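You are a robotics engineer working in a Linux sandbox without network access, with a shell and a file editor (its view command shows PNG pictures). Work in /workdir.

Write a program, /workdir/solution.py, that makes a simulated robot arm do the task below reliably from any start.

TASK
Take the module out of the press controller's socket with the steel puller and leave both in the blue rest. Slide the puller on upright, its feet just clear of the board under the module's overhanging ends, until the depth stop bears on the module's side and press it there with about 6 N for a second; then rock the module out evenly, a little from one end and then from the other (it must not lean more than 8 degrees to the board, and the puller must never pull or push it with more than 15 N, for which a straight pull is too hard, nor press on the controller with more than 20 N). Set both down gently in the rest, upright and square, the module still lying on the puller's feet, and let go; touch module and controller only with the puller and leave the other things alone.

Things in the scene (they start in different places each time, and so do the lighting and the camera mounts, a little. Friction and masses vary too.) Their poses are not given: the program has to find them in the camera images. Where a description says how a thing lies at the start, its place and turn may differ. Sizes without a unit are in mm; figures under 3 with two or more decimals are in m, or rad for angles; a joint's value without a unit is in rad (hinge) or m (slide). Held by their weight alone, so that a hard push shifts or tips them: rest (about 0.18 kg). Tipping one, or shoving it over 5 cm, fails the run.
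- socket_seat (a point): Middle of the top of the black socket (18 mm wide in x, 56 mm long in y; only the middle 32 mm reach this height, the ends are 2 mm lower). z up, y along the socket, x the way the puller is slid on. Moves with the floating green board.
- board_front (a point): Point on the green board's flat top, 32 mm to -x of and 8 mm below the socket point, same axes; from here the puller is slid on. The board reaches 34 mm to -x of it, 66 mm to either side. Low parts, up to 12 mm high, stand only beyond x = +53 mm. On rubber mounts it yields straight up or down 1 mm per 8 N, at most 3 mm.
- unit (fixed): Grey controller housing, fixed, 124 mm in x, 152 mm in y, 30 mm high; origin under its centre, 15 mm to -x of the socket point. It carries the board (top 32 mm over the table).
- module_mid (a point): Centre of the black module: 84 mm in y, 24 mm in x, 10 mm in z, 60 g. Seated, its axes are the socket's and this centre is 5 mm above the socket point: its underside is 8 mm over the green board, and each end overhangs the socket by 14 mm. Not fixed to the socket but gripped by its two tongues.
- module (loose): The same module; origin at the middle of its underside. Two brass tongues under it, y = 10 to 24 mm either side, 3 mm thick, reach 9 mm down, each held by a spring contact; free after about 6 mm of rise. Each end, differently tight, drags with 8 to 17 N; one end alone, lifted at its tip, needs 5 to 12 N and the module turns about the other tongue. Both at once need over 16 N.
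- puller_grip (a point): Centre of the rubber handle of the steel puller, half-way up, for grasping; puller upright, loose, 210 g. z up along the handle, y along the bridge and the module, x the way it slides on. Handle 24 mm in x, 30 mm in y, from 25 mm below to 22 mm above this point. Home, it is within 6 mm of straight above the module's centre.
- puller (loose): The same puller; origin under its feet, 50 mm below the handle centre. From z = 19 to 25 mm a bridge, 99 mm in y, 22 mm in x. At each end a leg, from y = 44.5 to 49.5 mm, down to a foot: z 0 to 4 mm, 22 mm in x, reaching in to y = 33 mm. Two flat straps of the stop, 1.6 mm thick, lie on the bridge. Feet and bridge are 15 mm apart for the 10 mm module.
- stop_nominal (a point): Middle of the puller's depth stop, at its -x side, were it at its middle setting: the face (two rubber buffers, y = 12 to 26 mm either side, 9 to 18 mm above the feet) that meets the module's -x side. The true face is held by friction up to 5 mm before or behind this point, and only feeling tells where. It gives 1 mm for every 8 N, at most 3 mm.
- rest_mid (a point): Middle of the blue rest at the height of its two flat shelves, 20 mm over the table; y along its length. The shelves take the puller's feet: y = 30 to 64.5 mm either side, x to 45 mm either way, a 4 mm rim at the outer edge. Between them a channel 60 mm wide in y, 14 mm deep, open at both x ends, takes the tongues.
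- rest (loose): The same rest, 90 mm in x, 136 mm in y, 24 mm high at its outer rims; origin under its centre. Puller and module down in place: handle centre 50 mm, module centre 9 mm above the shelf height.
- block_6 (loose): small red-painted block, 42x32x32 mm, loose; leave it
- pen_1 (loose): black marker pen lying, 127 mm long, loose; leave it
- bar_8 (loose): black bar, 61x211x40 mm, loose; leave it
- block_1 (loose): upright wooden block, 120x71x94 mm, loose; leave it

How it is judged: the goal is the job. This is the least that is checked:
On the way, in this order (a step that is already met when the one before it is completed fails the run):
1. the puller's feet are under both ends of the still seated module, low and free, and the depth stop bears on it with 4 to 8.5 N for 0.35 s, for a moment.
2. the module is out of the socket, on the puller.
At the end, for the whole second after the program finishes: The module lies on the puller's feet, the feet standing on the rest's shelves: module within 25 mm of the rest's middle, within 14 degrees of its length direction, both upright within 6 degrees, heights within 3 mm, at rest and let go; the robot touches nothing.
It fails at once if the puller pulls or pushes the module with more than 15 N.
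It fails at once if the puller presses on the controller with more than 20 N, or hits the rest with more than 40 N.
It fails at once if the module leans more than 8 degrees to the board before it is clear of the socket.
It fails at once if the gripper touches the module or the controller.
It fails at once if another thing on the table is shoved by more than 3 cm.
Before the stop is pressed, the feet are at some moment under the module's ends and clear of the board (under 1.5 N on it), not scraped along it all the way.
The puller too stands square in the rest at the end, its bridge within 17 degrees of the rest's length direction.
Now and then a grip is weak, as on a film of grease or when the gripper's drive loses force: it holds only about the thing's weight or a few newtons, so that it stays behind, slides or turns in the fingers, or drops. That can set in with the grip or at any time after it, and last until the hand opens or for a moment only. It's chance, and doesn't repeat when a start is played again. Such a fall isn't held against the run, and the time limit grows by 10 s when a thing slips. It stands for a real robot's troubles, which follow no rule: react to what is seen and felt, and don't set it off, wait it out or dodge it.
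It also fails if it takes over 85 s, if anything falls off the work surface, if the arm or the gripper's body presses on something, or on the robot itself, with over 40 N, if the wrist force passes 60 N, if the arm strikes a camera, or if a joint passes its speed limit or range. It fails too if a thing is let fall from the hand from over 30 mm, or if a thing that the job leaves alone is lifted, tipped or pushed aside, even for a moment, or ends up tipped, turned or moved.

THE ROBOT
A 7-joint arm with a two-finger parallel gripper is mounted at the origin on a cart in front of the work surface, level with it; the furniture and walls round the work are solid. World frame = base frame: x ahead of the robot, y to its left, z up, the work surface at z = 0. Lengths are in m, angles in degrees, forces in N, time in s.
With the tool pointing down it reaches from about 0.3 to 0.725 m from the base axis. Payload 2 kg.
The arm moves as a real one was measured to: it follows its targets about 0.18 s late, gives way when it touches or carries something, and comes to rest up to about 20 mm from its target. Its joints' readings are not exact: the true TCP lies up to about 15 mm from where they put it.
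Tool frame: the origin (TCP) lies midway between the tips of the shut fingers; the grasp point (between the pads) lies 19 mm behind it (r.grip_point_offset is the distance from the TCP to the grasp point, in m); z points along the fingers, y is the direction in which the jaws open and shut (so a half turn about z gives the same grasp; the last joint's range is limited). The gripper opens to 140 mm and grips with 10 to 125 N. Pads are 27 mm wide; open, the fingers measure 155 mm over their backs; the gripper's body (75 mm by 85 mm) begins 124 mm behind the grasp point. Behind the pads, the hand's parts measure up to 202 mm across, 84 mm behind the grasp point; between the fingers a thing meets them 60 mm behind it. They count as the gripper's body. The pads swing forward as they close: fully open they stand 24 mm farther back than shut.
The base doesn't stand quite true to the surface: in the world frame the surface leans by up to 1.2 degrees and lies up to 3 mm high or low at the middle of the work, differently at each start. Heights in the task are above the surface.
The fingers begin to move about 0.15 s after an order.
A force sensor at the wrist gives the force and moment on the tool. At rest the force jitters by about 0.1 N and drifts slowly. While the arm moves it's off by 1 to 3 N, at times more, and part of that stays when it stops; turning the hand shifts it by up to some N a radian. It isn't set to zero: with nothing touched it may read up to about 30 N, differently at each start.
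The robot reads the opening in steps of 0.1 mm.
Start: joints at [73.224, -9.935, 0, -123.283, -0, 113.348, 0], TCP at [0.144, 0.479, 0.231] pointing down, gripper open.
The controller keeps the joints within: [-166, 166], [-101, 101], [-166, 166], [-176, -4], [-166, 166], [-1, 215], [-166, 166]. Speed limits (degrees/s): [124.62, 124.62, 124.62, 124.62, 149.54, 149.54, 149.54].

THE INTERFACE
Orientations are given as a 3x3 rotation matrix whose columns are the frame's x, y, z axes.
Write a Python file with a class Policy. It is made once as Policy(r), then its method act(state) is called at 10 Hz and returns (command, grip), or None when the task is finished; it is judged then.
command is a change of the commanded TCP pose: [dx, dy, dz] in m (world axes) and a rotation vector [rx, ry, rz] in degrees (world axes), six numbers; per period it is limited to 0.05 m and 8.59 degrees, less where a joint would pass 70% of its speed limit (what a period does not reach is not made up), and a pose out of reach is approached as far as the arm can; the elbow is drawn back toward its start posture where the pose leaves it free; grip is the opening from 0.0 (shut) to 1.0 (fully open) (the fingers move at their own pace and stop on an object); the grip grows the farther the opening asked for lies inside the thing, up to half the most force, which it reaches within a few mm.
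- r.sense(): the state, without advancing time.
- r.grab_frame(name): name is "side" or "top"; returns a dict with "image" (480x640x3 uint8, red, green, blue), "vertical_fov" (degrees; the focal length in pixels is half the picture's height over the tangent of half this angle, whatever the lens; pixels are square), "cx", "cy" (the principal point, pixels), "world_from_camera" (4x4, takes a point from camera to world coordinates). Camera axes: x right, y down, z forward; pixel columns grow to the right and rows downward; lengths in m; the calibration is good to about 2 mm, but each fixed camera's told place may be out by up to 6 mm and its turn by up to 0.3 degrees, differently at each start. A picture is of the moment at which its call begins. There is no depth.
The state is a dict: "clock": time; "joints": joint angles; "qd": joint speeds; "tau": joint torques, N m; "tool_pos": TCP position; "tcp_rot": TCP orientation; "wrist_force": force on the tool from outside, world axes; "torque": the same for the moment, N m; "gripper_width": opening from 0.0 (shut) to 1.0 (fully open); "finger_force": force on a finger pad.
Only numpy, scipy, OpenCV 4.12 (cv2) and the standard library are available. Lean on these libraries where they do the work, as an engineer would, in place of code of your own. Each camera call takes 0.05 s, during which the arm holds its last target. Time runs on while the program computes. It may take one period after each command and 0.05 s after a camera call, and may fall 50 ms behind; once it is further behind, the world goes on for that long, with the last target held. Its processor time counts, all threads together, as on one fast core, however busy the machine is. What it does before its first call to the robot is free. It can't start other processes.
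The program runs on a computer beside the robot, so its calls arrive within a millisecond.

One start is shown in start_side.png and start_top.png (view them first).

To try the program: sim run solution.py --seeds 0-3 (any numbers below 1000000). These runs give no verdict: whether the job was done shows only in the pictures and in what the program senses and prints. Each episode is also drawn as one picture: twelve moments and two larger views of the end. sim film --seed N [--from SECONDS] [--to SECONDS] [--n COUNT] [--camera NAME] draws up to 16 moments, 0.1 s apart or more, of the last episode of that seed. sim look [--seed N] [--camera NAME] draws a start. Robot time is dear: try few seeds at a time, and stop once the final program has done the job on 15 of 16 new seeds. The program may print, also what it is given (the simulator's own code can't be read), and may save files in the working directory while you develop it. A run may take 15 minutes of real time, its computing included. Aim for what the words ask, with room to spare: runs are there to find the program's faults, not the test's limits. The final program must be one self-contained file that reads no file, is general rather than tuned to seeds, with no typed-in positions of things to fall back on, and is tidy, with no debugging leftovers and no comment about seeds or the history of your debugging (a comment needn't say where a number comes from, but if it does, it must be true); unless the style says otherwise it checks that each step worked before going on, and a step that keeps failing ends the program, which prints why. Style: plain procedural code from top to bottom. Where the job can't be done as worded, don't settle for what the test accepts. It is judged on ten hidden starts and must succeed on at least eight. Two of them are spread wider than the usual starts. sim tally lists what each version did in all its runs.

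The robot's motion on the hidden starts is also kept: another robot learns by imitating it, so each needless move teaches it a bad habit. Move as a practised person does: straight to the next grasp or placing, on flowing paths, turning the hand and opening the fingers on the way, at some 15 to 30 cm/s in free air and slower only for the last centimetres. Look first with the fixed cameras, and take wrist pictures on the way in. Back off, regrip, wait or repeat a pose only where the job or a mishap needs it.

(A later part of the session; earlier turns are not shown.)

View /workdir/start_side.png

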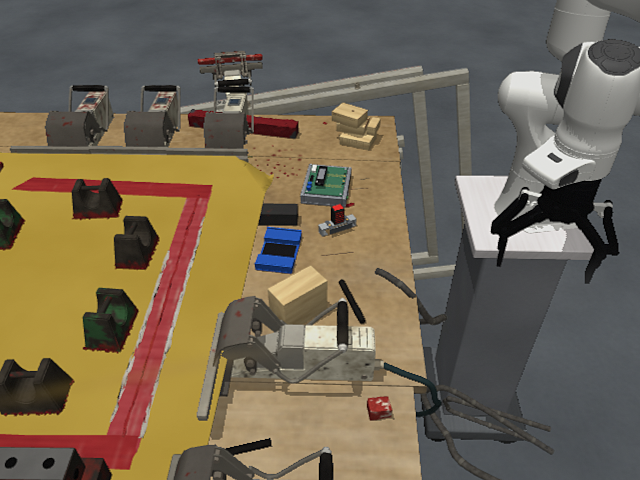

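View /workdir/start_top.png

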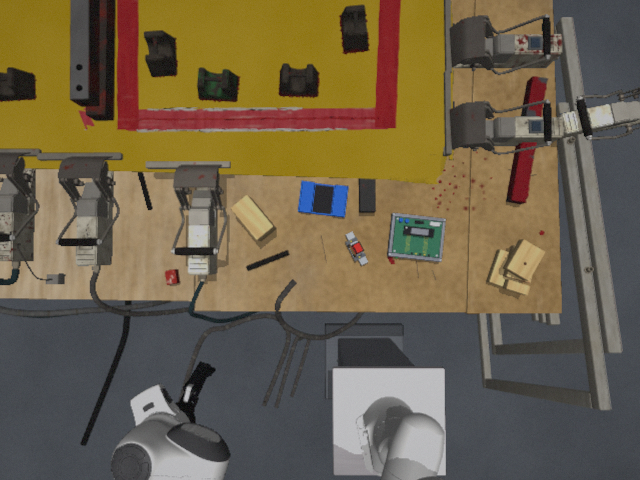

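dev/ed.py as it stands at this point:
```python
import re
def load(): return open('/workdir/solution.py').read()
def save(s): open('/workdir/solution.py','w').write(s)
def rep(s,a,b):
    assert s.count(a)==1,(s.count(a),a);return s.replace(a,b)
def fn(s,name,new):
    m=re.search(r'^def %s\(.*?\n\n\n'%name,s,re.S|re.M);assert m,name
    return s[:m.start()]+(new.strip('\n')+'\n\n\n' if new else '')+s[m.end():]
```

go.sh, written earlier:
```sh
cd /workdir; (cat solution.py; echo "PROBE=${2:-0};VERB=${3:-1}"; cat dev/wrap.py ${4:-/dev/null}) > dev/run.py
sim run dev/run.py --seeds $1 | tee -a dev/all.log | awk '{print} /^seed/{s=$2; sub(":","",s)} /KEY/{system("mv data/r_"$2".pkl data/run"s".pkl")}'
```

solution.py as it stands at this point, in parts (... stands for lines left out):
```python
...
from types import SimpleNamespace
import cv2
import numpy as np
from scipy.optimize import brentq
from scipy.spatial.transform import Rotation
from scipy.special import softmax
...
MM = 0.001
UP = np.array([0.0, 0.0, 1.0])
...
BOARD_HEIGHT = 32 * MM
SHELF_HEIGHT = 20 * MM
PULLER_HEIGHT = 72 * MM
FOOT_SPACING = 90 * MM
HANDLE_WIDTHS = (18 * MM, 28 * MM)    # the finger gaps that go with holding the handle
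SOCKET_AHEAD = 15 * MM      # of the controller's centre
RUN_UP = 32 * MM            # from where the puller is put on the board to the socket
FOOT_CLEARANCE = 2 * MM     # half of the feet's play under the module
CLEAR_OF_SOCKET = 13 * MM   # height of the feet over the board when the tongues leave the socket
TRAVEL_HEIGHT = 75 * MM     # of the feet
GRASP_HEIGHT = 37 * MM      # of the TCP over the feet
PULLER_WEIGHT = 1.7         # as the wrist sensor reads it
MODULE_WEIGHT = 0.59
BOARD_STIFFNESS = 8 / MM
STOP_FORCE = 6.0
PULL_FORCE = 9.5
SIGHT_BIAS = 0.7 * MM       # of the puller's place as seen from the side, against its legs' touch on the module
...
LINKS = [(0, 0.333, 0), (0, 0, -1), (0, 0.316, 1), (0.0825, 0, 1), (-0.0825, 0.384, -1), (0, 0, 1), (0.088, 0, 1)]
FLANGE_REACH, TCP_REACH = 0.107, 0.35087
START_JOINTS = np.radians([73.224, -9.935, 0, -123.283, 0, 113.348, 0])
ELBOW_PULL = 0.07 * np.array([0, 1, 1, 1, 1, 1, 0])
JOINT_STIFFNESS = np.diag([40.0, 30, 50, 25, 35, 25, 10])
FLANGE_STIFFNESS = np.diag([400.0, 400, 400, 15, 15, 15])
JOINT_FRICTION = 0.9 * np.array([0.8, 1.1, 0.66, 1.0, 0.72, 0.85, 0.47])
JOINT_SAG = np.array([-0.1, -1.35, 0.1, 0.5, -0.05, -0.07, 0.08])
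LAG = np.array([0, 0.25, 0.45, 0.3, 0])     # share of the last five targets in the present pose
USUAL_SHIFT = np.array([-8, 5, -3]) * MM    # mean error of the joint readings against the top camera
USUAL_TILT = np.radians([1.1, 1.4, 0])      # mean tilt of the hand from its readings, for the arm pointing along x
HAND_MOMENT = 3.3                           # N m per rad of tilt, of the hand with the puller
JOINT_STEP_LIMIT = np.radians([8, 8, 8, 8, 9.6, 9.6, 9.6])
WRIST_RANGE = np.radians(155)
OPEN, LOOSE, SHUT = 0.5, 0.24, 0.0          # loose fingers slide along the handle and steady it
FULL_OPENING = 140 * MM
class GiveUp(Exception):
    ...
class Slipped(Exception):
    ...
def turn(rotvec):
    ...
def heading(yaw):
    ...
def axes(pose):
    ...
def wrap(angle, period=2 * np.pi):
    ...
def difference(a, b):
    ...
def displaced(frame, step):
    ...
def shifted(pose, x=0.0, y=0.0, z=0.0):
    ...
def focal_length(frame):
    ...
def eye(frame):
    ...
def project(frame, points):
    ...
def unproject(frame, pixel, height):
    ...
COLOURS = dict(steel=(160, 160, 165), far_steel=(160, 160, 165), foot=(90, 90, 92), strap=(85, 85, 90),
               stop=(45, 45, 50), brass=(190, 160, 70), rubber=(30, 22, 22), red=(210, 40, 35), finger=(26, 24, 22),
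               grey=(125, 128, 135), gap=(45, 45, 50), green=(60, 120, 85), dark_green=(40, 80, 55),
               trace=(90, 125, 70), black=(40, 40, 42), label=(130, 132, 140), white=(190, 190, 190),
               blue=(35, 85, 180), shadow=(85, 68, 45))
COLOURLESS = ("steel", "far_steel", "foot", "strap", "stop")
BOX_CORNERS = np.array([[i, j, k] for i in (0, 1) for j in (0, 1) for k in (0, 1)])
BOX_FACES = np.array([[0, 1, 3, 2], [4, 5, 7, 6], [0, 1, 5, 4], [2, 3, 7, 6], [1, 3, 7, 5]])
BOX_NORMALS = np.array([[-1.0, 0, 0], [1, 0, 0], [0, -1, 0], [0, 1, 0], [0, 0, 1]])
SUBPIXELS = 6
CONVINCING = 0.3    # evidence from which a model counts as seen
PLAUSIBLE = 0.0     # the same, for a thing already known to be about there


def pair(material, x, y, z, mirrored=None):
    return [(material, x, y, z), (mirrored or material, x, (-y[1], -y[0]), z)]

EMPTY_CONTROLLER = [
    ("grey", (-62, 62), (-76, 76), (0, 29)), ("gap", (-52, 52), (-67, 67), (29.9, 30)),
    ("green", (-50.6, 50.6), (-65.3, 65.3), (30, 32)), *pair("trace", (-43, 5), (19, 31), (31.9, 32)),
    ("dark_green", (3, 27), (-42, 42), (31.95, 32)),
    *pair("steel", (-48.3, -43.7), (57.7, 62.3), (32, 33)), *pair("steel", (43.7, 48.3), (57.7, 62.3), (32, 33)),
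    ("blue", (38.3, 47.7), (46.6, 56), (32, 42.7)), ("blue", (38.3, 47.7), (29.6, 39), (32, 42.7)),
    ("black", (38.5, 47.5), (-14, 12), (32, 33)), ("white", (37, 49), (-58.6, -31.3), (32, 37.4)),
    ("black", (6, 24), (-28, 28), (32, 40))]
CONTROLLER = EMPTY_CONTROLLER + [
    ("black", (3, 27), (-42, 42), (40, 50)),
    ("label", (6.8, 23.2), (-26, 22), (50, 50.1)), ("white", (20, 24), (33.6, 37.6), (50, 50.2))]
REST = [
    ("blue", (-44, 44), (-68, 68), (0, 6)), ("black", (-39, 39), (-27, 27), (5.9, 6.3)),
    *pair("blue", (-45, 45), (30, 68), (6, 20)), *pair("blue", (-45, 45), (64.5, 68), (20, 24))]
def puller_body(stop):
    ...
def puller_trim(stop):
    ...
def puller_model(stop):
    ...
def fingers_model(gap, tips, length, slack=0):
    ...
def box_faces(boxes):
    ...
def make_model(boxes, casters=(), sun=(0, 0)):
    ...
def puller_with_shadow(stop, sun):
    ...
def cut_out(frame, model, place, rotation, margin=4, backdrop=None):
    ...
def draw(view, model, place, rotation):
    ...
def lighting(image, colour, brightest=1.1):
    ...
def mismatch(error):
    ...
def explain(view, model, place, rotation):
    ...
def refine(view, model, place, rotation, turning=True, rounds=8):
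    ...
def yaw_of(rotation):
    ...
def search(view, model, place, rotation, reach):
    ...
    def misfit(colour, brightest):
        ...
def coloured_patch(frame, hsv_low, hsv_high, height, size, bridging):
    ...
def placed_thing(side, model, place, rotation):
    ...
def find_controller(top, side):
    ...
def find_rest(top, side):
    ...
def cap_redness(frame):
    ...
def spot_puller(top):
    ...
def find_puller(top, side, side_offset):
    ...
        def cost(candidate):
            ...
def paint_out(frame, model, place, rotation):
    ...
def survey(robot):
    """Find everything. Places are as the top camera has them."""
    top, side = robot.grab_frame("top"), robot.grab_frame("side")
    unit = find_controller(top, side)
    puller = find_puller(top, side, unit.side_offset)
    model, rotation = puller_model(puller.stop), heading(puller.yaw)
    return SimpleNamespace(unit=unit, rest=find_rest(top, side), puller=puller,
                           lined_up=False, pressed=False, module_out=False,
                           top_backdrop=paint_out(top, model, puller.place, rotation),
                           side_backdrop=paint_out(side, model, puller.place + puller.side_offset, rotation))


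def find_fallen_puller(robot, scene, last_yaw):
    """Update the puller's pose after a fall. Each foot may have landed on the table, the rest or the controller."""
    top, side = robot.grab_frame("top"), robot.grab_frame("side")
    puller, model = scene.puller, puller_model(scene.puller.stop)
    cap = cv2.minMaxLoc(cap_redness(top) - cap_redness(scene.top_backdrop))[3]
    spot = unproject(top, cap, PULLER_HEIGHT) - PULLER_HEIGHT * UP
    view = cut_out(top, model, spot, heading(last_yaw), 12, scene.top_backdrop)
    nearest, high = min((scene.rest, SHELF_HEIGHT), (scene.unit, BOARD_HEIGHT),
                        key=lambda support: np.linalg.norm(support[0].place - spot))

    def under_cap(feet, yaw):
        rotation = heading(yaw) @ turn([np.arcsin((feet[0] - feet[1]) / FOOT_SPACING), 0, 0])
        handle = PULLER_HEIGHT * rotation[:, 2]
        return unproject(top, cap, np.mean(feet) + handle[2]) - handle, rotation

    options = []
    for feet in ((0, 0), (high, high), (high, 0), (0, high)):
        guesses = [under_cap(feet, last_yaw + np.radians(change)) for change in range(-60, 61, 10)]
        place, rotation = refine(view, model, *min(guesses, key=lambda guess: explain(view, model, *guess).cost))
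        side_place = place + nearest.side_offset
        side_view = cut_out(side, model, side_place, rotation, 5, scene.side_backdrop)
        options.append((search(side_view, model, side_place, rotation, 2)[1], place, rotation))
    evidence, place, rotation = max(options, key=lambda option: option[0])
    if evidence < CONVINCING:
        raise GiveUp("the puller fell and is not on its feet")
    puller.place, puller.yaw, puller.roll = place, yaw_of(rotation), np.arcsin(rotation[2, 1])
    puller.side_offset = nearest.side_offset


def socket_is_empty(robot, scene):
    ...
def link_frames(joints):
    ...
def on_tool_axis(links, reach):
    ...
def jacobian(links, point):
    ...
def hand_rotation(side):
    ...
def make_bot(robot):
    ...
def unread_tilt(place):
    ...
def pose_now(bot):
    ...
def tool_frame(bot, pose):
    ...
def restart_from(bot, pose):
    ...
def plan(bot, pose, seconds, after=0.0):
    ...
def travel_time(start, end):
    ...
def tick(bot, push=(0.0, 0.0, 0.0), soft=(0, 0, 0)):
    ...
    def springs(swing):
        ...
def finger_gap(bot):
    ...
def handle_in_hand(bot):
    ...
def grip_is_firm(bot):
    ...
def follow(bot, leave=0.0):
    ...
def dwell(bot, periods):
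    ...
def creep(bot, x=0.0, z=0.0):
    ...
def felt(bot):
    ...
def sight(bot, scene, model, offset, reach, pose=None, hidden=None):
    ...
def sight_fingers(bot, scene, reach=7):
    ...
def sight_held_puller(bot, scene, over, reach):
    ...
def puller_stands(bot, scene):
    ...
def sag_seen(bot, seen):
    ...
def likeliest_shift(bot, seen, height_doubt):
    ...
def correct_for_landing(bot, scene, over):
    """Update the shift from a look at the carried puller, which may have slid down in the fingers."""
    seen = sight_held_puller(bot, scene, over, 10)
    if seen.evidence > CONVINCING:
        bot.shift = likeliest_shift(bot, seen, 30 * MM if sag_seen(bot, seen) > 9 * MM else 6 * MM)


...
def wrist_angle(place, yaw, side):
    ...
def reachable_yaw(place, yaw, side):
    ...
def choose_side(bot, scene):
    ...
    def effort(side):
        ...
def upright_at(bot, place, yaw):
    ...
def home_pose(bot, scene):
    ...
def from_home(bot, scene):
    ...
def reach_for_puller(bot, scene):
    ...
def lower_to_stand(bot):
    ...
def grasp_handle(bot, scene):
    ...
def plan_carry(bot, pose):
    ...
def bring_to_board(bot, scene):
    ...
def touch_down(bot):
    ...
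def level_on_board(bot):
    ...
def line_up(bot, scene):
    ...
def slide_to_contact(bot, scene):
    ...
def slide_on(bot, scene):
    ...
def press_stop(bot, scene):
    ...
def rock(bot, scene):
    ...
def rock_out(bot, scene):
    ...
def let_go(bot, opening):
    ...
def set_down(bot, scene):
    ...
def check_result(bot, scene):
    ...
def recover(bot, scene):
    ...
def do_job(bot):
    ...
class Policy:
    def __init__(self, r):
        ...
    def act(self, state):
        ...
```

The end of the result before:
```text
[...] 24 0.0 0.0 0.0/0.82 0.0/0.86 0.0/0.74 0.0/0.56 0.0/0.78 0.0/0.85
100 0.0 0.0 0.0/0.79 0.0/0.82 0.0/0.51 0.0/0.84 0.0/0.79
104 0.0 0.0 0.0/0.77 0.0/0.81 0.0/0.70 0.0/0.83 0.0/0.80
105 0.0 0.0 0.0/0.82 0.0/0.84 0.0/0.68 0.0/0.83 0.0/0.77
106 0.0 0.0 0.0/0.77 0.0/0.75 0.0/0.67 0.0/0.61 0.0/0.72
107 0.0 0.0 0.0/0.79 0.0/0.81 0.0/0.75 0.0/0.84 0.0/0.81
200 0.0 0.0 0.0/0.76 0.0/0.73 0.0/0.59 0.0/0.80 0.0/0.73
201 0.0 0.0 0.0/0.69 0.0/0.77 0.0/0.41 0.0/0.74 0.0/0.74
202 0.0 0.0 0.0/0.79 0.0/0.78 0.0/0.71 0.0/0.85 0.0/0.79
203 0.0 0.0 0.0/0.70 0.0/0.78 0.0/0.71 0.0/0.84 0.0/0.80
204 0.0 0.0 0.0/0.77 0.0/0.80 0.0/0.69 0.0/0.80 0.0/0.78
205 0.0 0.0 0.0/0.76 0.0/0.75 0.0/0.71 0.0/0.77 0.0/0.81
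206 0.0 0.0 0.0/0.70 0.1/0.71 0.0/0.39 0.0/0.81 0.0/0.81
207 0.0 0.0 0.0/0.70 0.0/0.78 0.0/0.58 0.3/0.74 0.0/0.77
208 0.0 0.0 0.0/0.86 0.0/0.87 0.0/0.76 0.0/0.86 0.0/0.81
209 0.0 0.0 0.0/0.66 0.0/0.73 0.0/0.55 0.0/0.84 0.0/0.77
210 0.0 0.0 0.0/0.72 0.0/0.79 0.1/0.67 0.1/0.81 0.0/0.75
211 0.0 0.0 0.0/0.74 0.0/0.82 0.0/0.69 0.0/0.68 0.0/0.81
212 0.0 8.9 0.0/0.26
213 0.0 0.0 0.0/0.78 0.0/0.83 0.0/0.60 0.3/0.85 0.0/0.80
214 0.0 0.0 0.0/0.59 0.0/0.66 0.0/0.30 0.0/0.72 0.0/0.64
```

```bash
cd /workdir; python3 - <<'E'
import sys;sys.path.insert(0,'/workdir/dev')
from ed import *
s=load()
s=rep(s,"    if evidence < CONVINCING:","    if evidence < PLAUSIBLE:")
s=rep(s,"    puller = find_puller(top, side, unit.side_offset)\n","""    rest = find_rest(top, side)
    # From the side the rest may be half hidden, and the cameras' disagreement changes little along the table.
    rest.side_offset = np.clip(rest.side_offset, unit.side_offset - 10 * MM, unit.side_offset + 10 * MM)
    puller = find_puller(top, side, unit.side_offset)
""")
s=rep(s,"rest=find_rest(top, side), puller=puller,\n                           lined_up","rest=rest, puller=puller, lined_up")
save(s)
E
awk 'length>120{print FNR}' solution.py; md5sum solution.py; for s in 212 215; do bash dev/go.sh $s 0 1 | grep -v -e drawn -e printed; done
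```

```text
df4bb6010f3b324105da057f7a6d5399  solution.py
seed 212: ran (26.62 s, 0.37 s of it while the program computed)
  peaks (forces smoothed over 0.04 s; joint_speed as a share of its limit): {'wrist_N': 12.53, 'joint_speed': 0.54}
    KEY 0.407328 unit [ 0.45 -0.17  0.  ] 11 puller [0.44 0.05 0.  ] -78 -15 rest [0.63 0.27 0.  ]
     see t7.4 [-5.55 14.82 -1.83] d [1.7  9.52] ev 0.49 h 20.1
     see t10.0 [-6.2   8.54 -6.2 ] d [-0.39 -0.3 ] ev 0.64 h -0.7
     contact 3.6 (expected 3) [-1.22 -0.47  0.25] [ 0.09 -0.11  0.02]
     see t18.8 [-5.98 10.12 -6.2 ] d [0.36 0.89] ev 0.19 h 27.3
     see t22.1 [-11.17  10.14  -6.2 ] d [-4.84  0.91] ev 0.74 h 7.4
     see t25.1 [-9.92 12.33 -6.89] d [1.15 2.88] ev 0.64 h 66.6
    The module lies on the puller in the rest.
1 run
seed 215: ran (27.99 s, 0.34 s of it while the program computed)
  peaks (forces smoothed over 0.04 s; joint_speed as a share of its limit): {'wrist_N': 12.24, 'joint_speed': 0.56}
    KEY 0.472452 unit [0.59 0.18 0.  ] -10 puller [ 0.47 -0.1   0.  ] 143 -11 rest [ 0.59 -0.07  0.  ]
     see t9.2 [-12.29  -0.    -4.48] d [-3.26 -9.01] ev 0.18 h 31.4
     see t12.3 [-12.08   5.21  -0.89] d [-3.04 -3.79] ev 0.47 h 2.3
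     contact -0.1 (expected -1) [-1.12 -0.11  0.43] [ 0.01 -0.01 -0.02]
     see t21.0 [-12.55   6.56  -0.89] d [-0.6   0.66] ev 0.36 h 23.2
     see t23.3 [-12.32  12.05  -0.89] d [-0.37  6.15] ev 0.32 h 9.2
     see t26.5 [-10.79   7.5   -3.48] d [ 1.3  -0.91] ev 0.49 h 68.1
    The module lies on the puller in the rest.
1 run
```

```bash
cd /workdir; python3 - <<'E'
import sys;sys.path.insert(0,'/workdir/dev')
from ed import *
s=load()
s=rep(s,"    if seen.evidence > CONVINCING:","    if seen.evidence > PLAUSIBLE:")
s=rep(s,"CONVINCING = 0.3    #","CONVINCING = 0.25   #")
save(s)
E
md5sum solution.py; bash dev/go.sh 300-315 0 0 | grep -v -e drawn -e printed | sed 's/(forces smoothed.*limit)//'; sed -i 's/\[-11:,0\]/[-10:,0]/' dev/end.py; python3 dev/end.py $(seq 300 315)
```

View /workdir/pics/e.png

```text
cee0592685ade3f1caa5bc8f0f6ad41f  solution.py
seed 300: ran (27.22 s, 0.37 s of it while the program computed)
  peaks : {'wrist_N': 12.1, 'joint_speed': 0.55}
    KEY 0.423843 unit [ 0.47 -0.19  0.  ] -10 puller [0.44 0.1  0.  ] -140 -13 rest [0.59 0.21 0.  ]
     contact 2.4 (expected 1) [-1.24 -0.03  0.87] [ 0.01 -0.06  0.  ]
    The module lies on the puller in the rest.
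seed 301: ran (24.73 s, 0.38 s of it while the program computed)
  peaks : {'wrist_N': 12.49, 'joint_speed': 0.4}
    KEY 0.461227 unit [ 0.49 -0.15  0.  ] 17 puller [0.5  0.05 0.  ] 74 -15 rest [0.57 0.16 0.  ]
     contact 2.6 (expected 3) [-1.75 -0.43  0.46] [ 0.02 -0.09 -0.01]
    The module lies on the puller in the rest.
seed 302: ran (24.36 s, 0.31 s of it while the program computed)
  peaks : {'wrist_N': 12.12, 'joint_speed': 0.41}
    KEY 0.432012 unit [ 0.47 -0.1   0.  ] 8 puller [0.46 0.05 0.  ] 85 -9 rest [0.58 0.15 0.  ]
     contact -2.3 (expected -3) [-1.5  -0.19  0.49] [-0.01 -0.07 -0.02]
    The module lies on the puller in the rest.
seed 303: ran (25.72 s, 0.37 s of it while the program computed)
  peaks : {'wrist_N': 12.31, 'joint_speed': 0.54}
    KEY 0.454280 unit [0.58 0.18 0.  ] -5 puller [0.47 0.06 0.  ] 65 -15 rest [ 0.49 -0.17  0.  ]
     contact 3.3 (expected 3) [-1.13 -0.11  0.16] [ 0.11 -0.05 -0.02]
    The module lies on the puller in the rest.
seed 304: ran (25.08 s, 0.33 s of it while the program computed)
  peaks : {'wrist_N': 12.0, 'joint_speed': 0.56}
    KEY 0.439552 unit [0.5  0.26 0.  ] 5 puller [ 0.53 -0.08  0.  ] 80 -11 rest [ 0.53 -0.21  0.  ]
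     contact -0.2 (expected -1) [-1.24  0.21  0.72] [-0.1  -0.03 -0.03]
    The module lies on the puller in the rest.
seed 305: ran (27.37 s, 0.33 s of it while the program computed)
  peaks : {'wrist_N': 12.05, 'joint_speed': 0.39}
    KEY 0.436981 unit [ 0.43 -0.13  0.  ] 2 puller [0.47 0.07 0.  ] 89 -9 rest [0.63 0.2  0.  ]
    Gripping again: the grip gave way on lifting
     contact -3.4 (expected -3) [-1.25  0.27  0.46] [-0.16 -0.05 -0.01]
    The module lies on the puller in the rest.
seed 306: ran (26.19 s, 0.34 s of it while the program computed)
  peaks : {'wrist_N': 12.33, 'joint_speed': 0.55}
    KEY 0.457555 unit [ 0.47 -0.11  0.  ] 14 puller [ 0.45  0.06 -0.  ] -98 -15 rest [0.62 0.24 0.  ]
     contact 4.2 (expected 3) [-1.29 -0.03  0.44] [-0.01 -0.04 -0.01]
    The module lies on the puller in the rest.
seed 307: ran (26.0 s, 0.35 s of it while the program computed)
  peaks : {'wrist_N': 12.5, 'joint_speed': 0.58}
    KEY 0.478504 unit [ 0.53 -0.17  0.  ] 18 puller [ 0.43 -0.06  0.  ] -94 -17 rest [0.48 0.08 0.  ]
     contact 4.9 (expected 5) [-1.29  0.14  0.1 ] [-0.05 -0.06 -0.01]
    The module lies on the puller in the rest.
seed 308: ran (26.06 s, 0.31 s of it while the program computed)
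  peaks : {'wrist_N': 12.16, 'joint_speed': 0.54}
    KEY 0.422514 unit [ 0.46 -0.08  0.  ] 0 puller [0.48 0.06 0.  ] -89 -11 rest [0.47 0.27 0.  ]
     contact 0.8 (expected -1) [-1.37  0.05  0.73] [-0.03 -0.07 -0.01]
    The module lies on the puller in the rest.
seed 309: ran (24.71 s, 0.26 s of it while the program computed)
  peaks : {'wrist_N': 11.93, 'joint_speed': 0.31}
    KEY 0.467342 unit [0.58 0.15 0.  ] 5 puller [0.46 0.04 0.  ] 4 -9 rest [ 0.59 -0.15  0.  ]
     contact -3.4 (expected -3) [-1.56  0.14  0.65] [-0.04  0.01 -0.02]
    The module lies on the puller in the rest.
seed 310: ran (26.62 s, 0.37 s of it while the program computed)
  peaks : {'wrist_N': 12.15, 'joint_speed': 0.55}
    KEY 0.443573 unit [0.56 0.24 0.  ] 7 puller [0.47 0.09 0.  ] 110 -17 rest [ 0.52 -0.15  0.  ]
     contact 4.8 (expected 5) [-1.38  0.05  0.33] [-0.05 -0.01 -0.03]
    The module lies on the puller in the rest.
seed 311: ran (25.49 s, 0.34 s of it while the program computed)
  peaks : {'wrist_N': 12.1, 'joint_speed': 0.26}
    KEY 0.442443 unit [0.54 0.25 0.  ] 8 puller [0.51 0.09 0.  ] -37 -17 rest [ 0.47 -0.13  0.  ]
     contact 3.9 (expected 5) [-1.43  0.22  0.32] [-0.06 -0.1  -0.02]
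    The module lies on the puller in the rest.
seed 312: ran (25.42 s, 0.37 s of it while the program computed)
  peaks : {'wrist_N': 12.26, 'joint_speed': 0.35}
    KEY 0.449095 unit [ 0.46 -0.11  0.  ] -14 puller [0.42 0.11 0.  ] 63 -13 rest [0.58 0.19 0.  ]
     contact 2.4 (expected 1) [-1.41  0.37  0.57] [-0.16 -0.11 -0.02]
    The module lies on the puller in the rest.
seed 313: ran (24.87 s, 0.33 s of it while the program computed)
  peaks : {'wrist_N': 11.93, 'joint_speed': 0.55}
    KEY 0.404304 unit [ 0.5  -0.08  0.  ] 3 puller [0.5  0.07 0.  ] -70 -9 rest [0.47 0.18 0.  ]
     contact -2.8 (expected -3) [-1.65 -0.13  0.7 ] [ 0.02 -0.07 -0.01]
    The module lies on the puller in the rest.
seed 314: ran (26.91 s, 0.36 s of it while the program computed)
  peaks : {'wrist_N': 12.22, 'joint_speed': 0.55}
    KEY 0.419907 unit [ 0.43 -0.16  0.  ] 3 puller [ 0.53 -0.05  0.  ] -135 -15 rest [0.49 0.22 0.  ]
     contact 5.0 (expected 3) [-1.45 -0.13  0.82] [-0.03  0.04 -0.  ]
    The module lies on the puller in the rest.
seed 315: ran (26.46 s, 0.41 s of it while the program computed)
  peaks : {'wrist_N': 12.13, 'joint_speed': 0.47}
    KEY 0.461541 unit [0.51 0.22 0.  ] 9 puller [0.48 0.04 0.  ] -111 -11 rest [ 0.55 -0.12  0.  ]
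     contact -0.7 (expected -1) [-1.84 -0.05  0.48] [ 0.   -0.08 -0.02]
    The module lies on the puller in the rest.
16 run
300 t 25.6 level 0.5 slide z 1.7..2.0 press 5.3..6.0 max 6.0 z 2.0 Fz 1.2 | pull 10.2 roll 2.7 | board 8.3 rest 5.4 | weight 2.57 | q7 105
301 t 23.1 level -0.6 slide z 1.8..2.0 press 5.6..6.3 max 6.3 z 2.1 Fz 1.1 | pull 10.4 roll 2.7 | board 8.1 rest 6.0 | weight 2.57 | q7 128
302 t 22.8 level 1.1 slide z 1.7..2.6 press 5.5..6.1 max 6.1 z 2.0 Fz 0.7 | pull 10.3 roll 2.7 | board 8.4 rest 6.3 | weight 2.43 | q7 123
303 t 24.1 level -0.6 slide z 1.7..2.0 press 5.0..6.2 max 6.2 z 1.9 Fz 1.3 | pull 10.5 roll 2.7 | board 8.3 rest 5.4 | weight 2.41 | q7 117
304 t 23.5 level 0.0 slide z 1.8..2.0 press 5.7..5.9 max 5.9 z 2.0 Fz 1.3 | pull 10.0 roll 2.7 | board 8.3 rest 4.8 | weight 2.10 | q7 116
305 t 25.8 level 1.1 slide z 1.8..2.2 press 5.4..5.8 max 5.8 z 2.0 Fz 0.6 | pull 10.2 roll 2.7 | board 8.5 rest 6.0 | weight 2.02 | q7 109
306 t 24.6 level 1.9 slide z 1.5..2.0 press 5.0..5.7 max 5.7 z 2.0 Fz 0.8 | pull 10.7 roll 2.7 | board 8.1 rest 6.4 | weight 2.12 | q7 123
307 t 24.4 level 2.2 slide z 1.7..2.0 press 5.2..6.1 max 6.1 z 2.0 Fz 1.1 | pull 10.8 roll 2.7 | board 8.2 rest 3.7 | weight 2.15 | q7 131
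308 t 24.5 level -0.8 slide z 1.7..2.0 press 5.3..6.0 max 6.0 z 2.0 Fz 0.8 | pull 10.1 roll 2.7 | board 7.9 rest 6.2 | weight 2.49 | q7 102
309 t 23.1 level -0.4 slide z 1.7..2.6 press 5.5..6.3 max 6.3 z 2.0 Fz 1.0 | pull 10.2 roll 2.8 | board 8.4 rest 7.9 | weight 2.61 | q7 97
310 t 25.0 level -1.9 slide z 1.7..2.0 press 5.6..6.2 max 6.2 z 2.0 Fz 1.2 | pull 10.1 roll 2.7 | board 8.1 rest 7.8 | weight 2.44 | q7 112
311 t 23.9 level -0.6 slide z 1.7..2.0 press 5.9..6.5 max 6.5 z 2.0 Fz 1.2 | pull 10.2 roll 2.7 | board 8.2 rest 3.9 | weight 2.41 | q7 87
312 t 23.8 level -1.1 slide z 1.7..2.0 press 5.4..5.9 max 5.9 z 2.0 Fz 0.9 | pull 10.2 roll 2.7 | board 7.9 rest 7.5 | weight 2.61 | q7 104
313 t 23.3 level -1.2 slide z 1.4..2.0 press 5.4..6.2 max 6.2 z 2.0 Fz 0.9 | pull 10.0 roll 2.7 | board 8.2 rest 4.5 | weight 2.62 | q7 104
314 t 25.3 level 0.3 slide z 1.7..2.0 press 5.4..6.2 max 6.2 z 2.0 Fz 0.7 | pull 10.0 roll 2.7 | board 8.2 rest 7.7 | weight 2.11 | q7 116
315 t 24.9 level 1.0 slide z 1.7..2.0 press 5.8..6.5 max 6.5 z 2.0 Fz 1.1 | pull 10.2 roll 2.7 | board 8.5 rest 6.8 | weight 2.32 | q7 113
```

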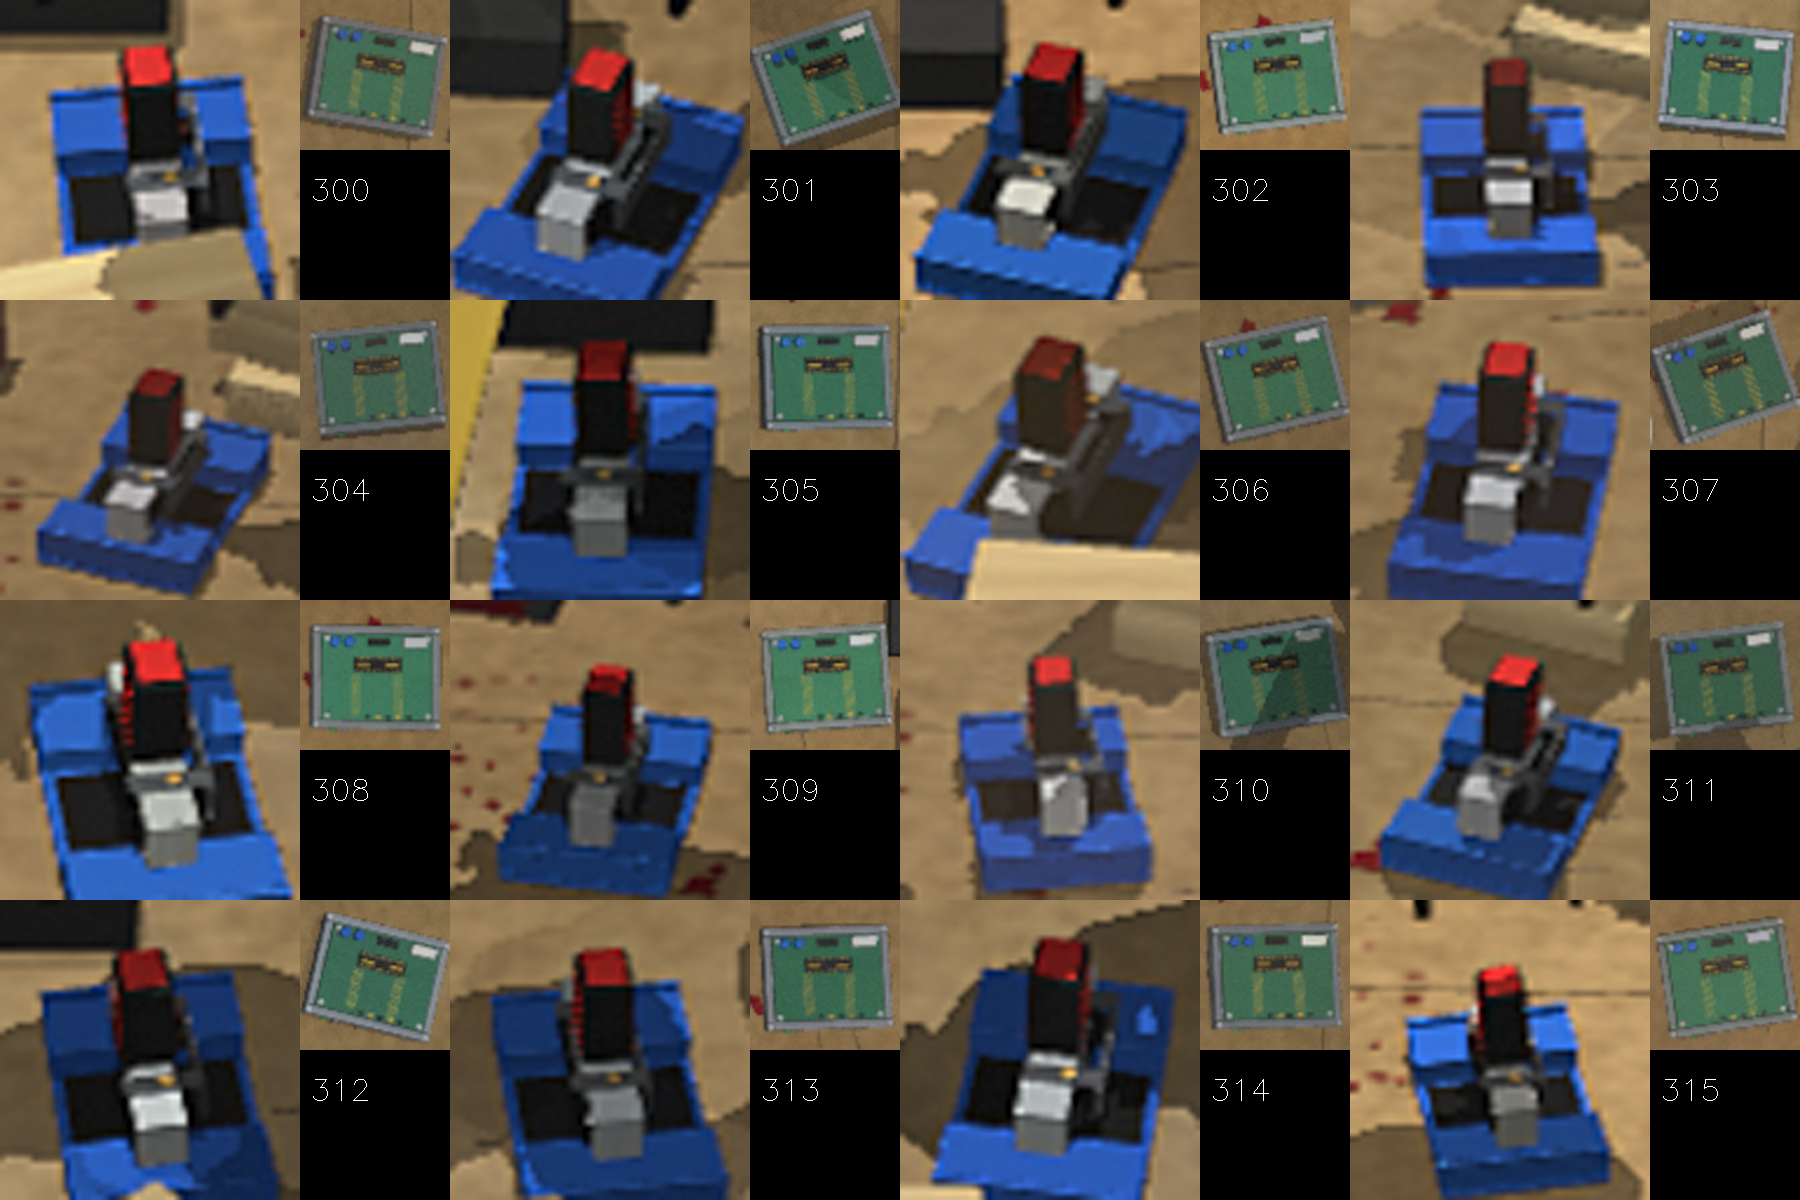

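```bash
cd /workdir; python3 - <<'E'
import pickle,cv2,numpy as np
T=[]
for s in range(300,316):
    P=pickle.load(open(f'data/run{s}.pkl','rb'))['pics'];a,b=(cv2.cvtColor(P[i][1]['image'],cv2.COLOR_RGB2GRAY)[130:440,190:450] for i in(1,-1));T.append(np.dstack([b,b,a]))
cv2.imwrite('pics/b.png',np.vstack([np.hstack(T[i:i+8]) for i in(0,8)]))
E
sim run solution.py --seeds 400; md5sum solution.py; grep -n -i -E "seed|open\(|pickle|print" solution.py; sim tally | tail -12
```

View /workdir/pics/b.png

```text
seed 400: ran (25.67 s, 0.33 s of it while the program computed)
  peaks (forces smoothed over 0.04 s; joint_speed as a share of its limit): {'wrist_N': 12.17, 'joint_speed': 0.58}
  printed:
    The module lies on the puller in the rest.
seed 400 drawn, picture: /workdir/pics/film_104_400.png
1 run
cee0592685ade3f1caa5bc8f0f6ad41f  solution.py
1030:            print("The module lies on the puller in the rest.")
1033:            print("Gripping again:", mishap)
1048:            print("Giving up:", reason)
version 11, dev/run.py: 1 runs, on seeds 22; peak wrist force 8 N, highest fall 13 mm, largest shift of a thing to be left alone 0 mm
version 12, dev/run.py: 1 runs, on seeds 23; peak wrist force 13 N, highest fall 0 mm, largest shift of a thing to be left alone 0 mm
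version 13, dev/run.py: 1 runs, on seeds 24; peak wrist force 12 N, highest fall 38 mm, largest shift of a thing to be left alone 0 mm
version 14, dev/run.py: 1 runs, on seeds 22; peak wrist force 21 N, highest fall 8 mm, largest shift of a thing to be left alone 0 mm
version 15, dev/run.py: 1 runs, on seeds 24; peak wrist force 12 N, highest fall 36 mm, largest shift of a thing to be left alone 0 mm
version 16, dev/run.py: 1 runs, on seeds 25; peak wrist force 4 N, highest fall 66 mm, largest shift of a thing to be left alone 0 mm
version 17, dev/run.py: 8 runs, on seeds 100-107; peak wrist force 12 N, highest fall 1 mm, largest shift of a thing to be left alone 0 mm
version 18, dev/run.py: 3 runs, on seeds 101-103; peak wrist force 12 N, highest fall 0 mm, largest shift of a thing to be left alone 0 mm
version 19, dev/run.py: 16 runs, on seeds 200-215; peak wrist force 12 N, highest fall 0 mm, largest shift of a thing to be left alone 0 mm
version 20, dev/run.py: 2 runs, on seeds 212,215; peak wrist force 12 N, highest fall 0 mm, largest shift of a thing to be left alone 0 mm
version 21, dev/run.py: 16 runs, on seeds 300-315; peak wrist force 12 N, highest fall 0 mm, largest shift of a thing to be left alone 0 mm
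version 22, solution.py as it stands: 1 runs, on seeds 400; peak wrist force 12 N, highest fall 0 mm, largest shift of a thing to be left alone 0 mm
```

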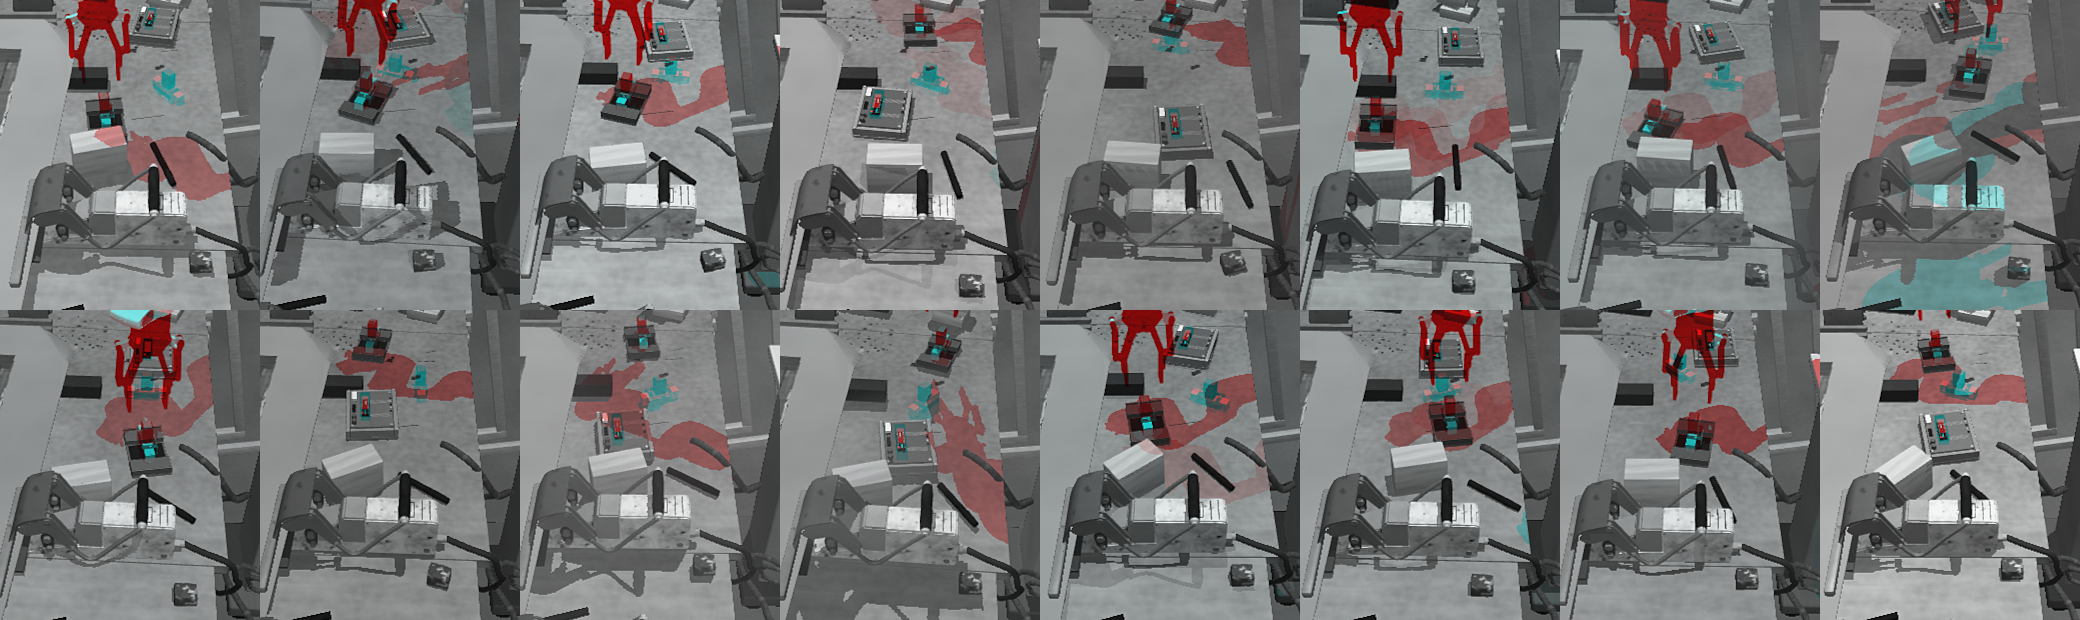

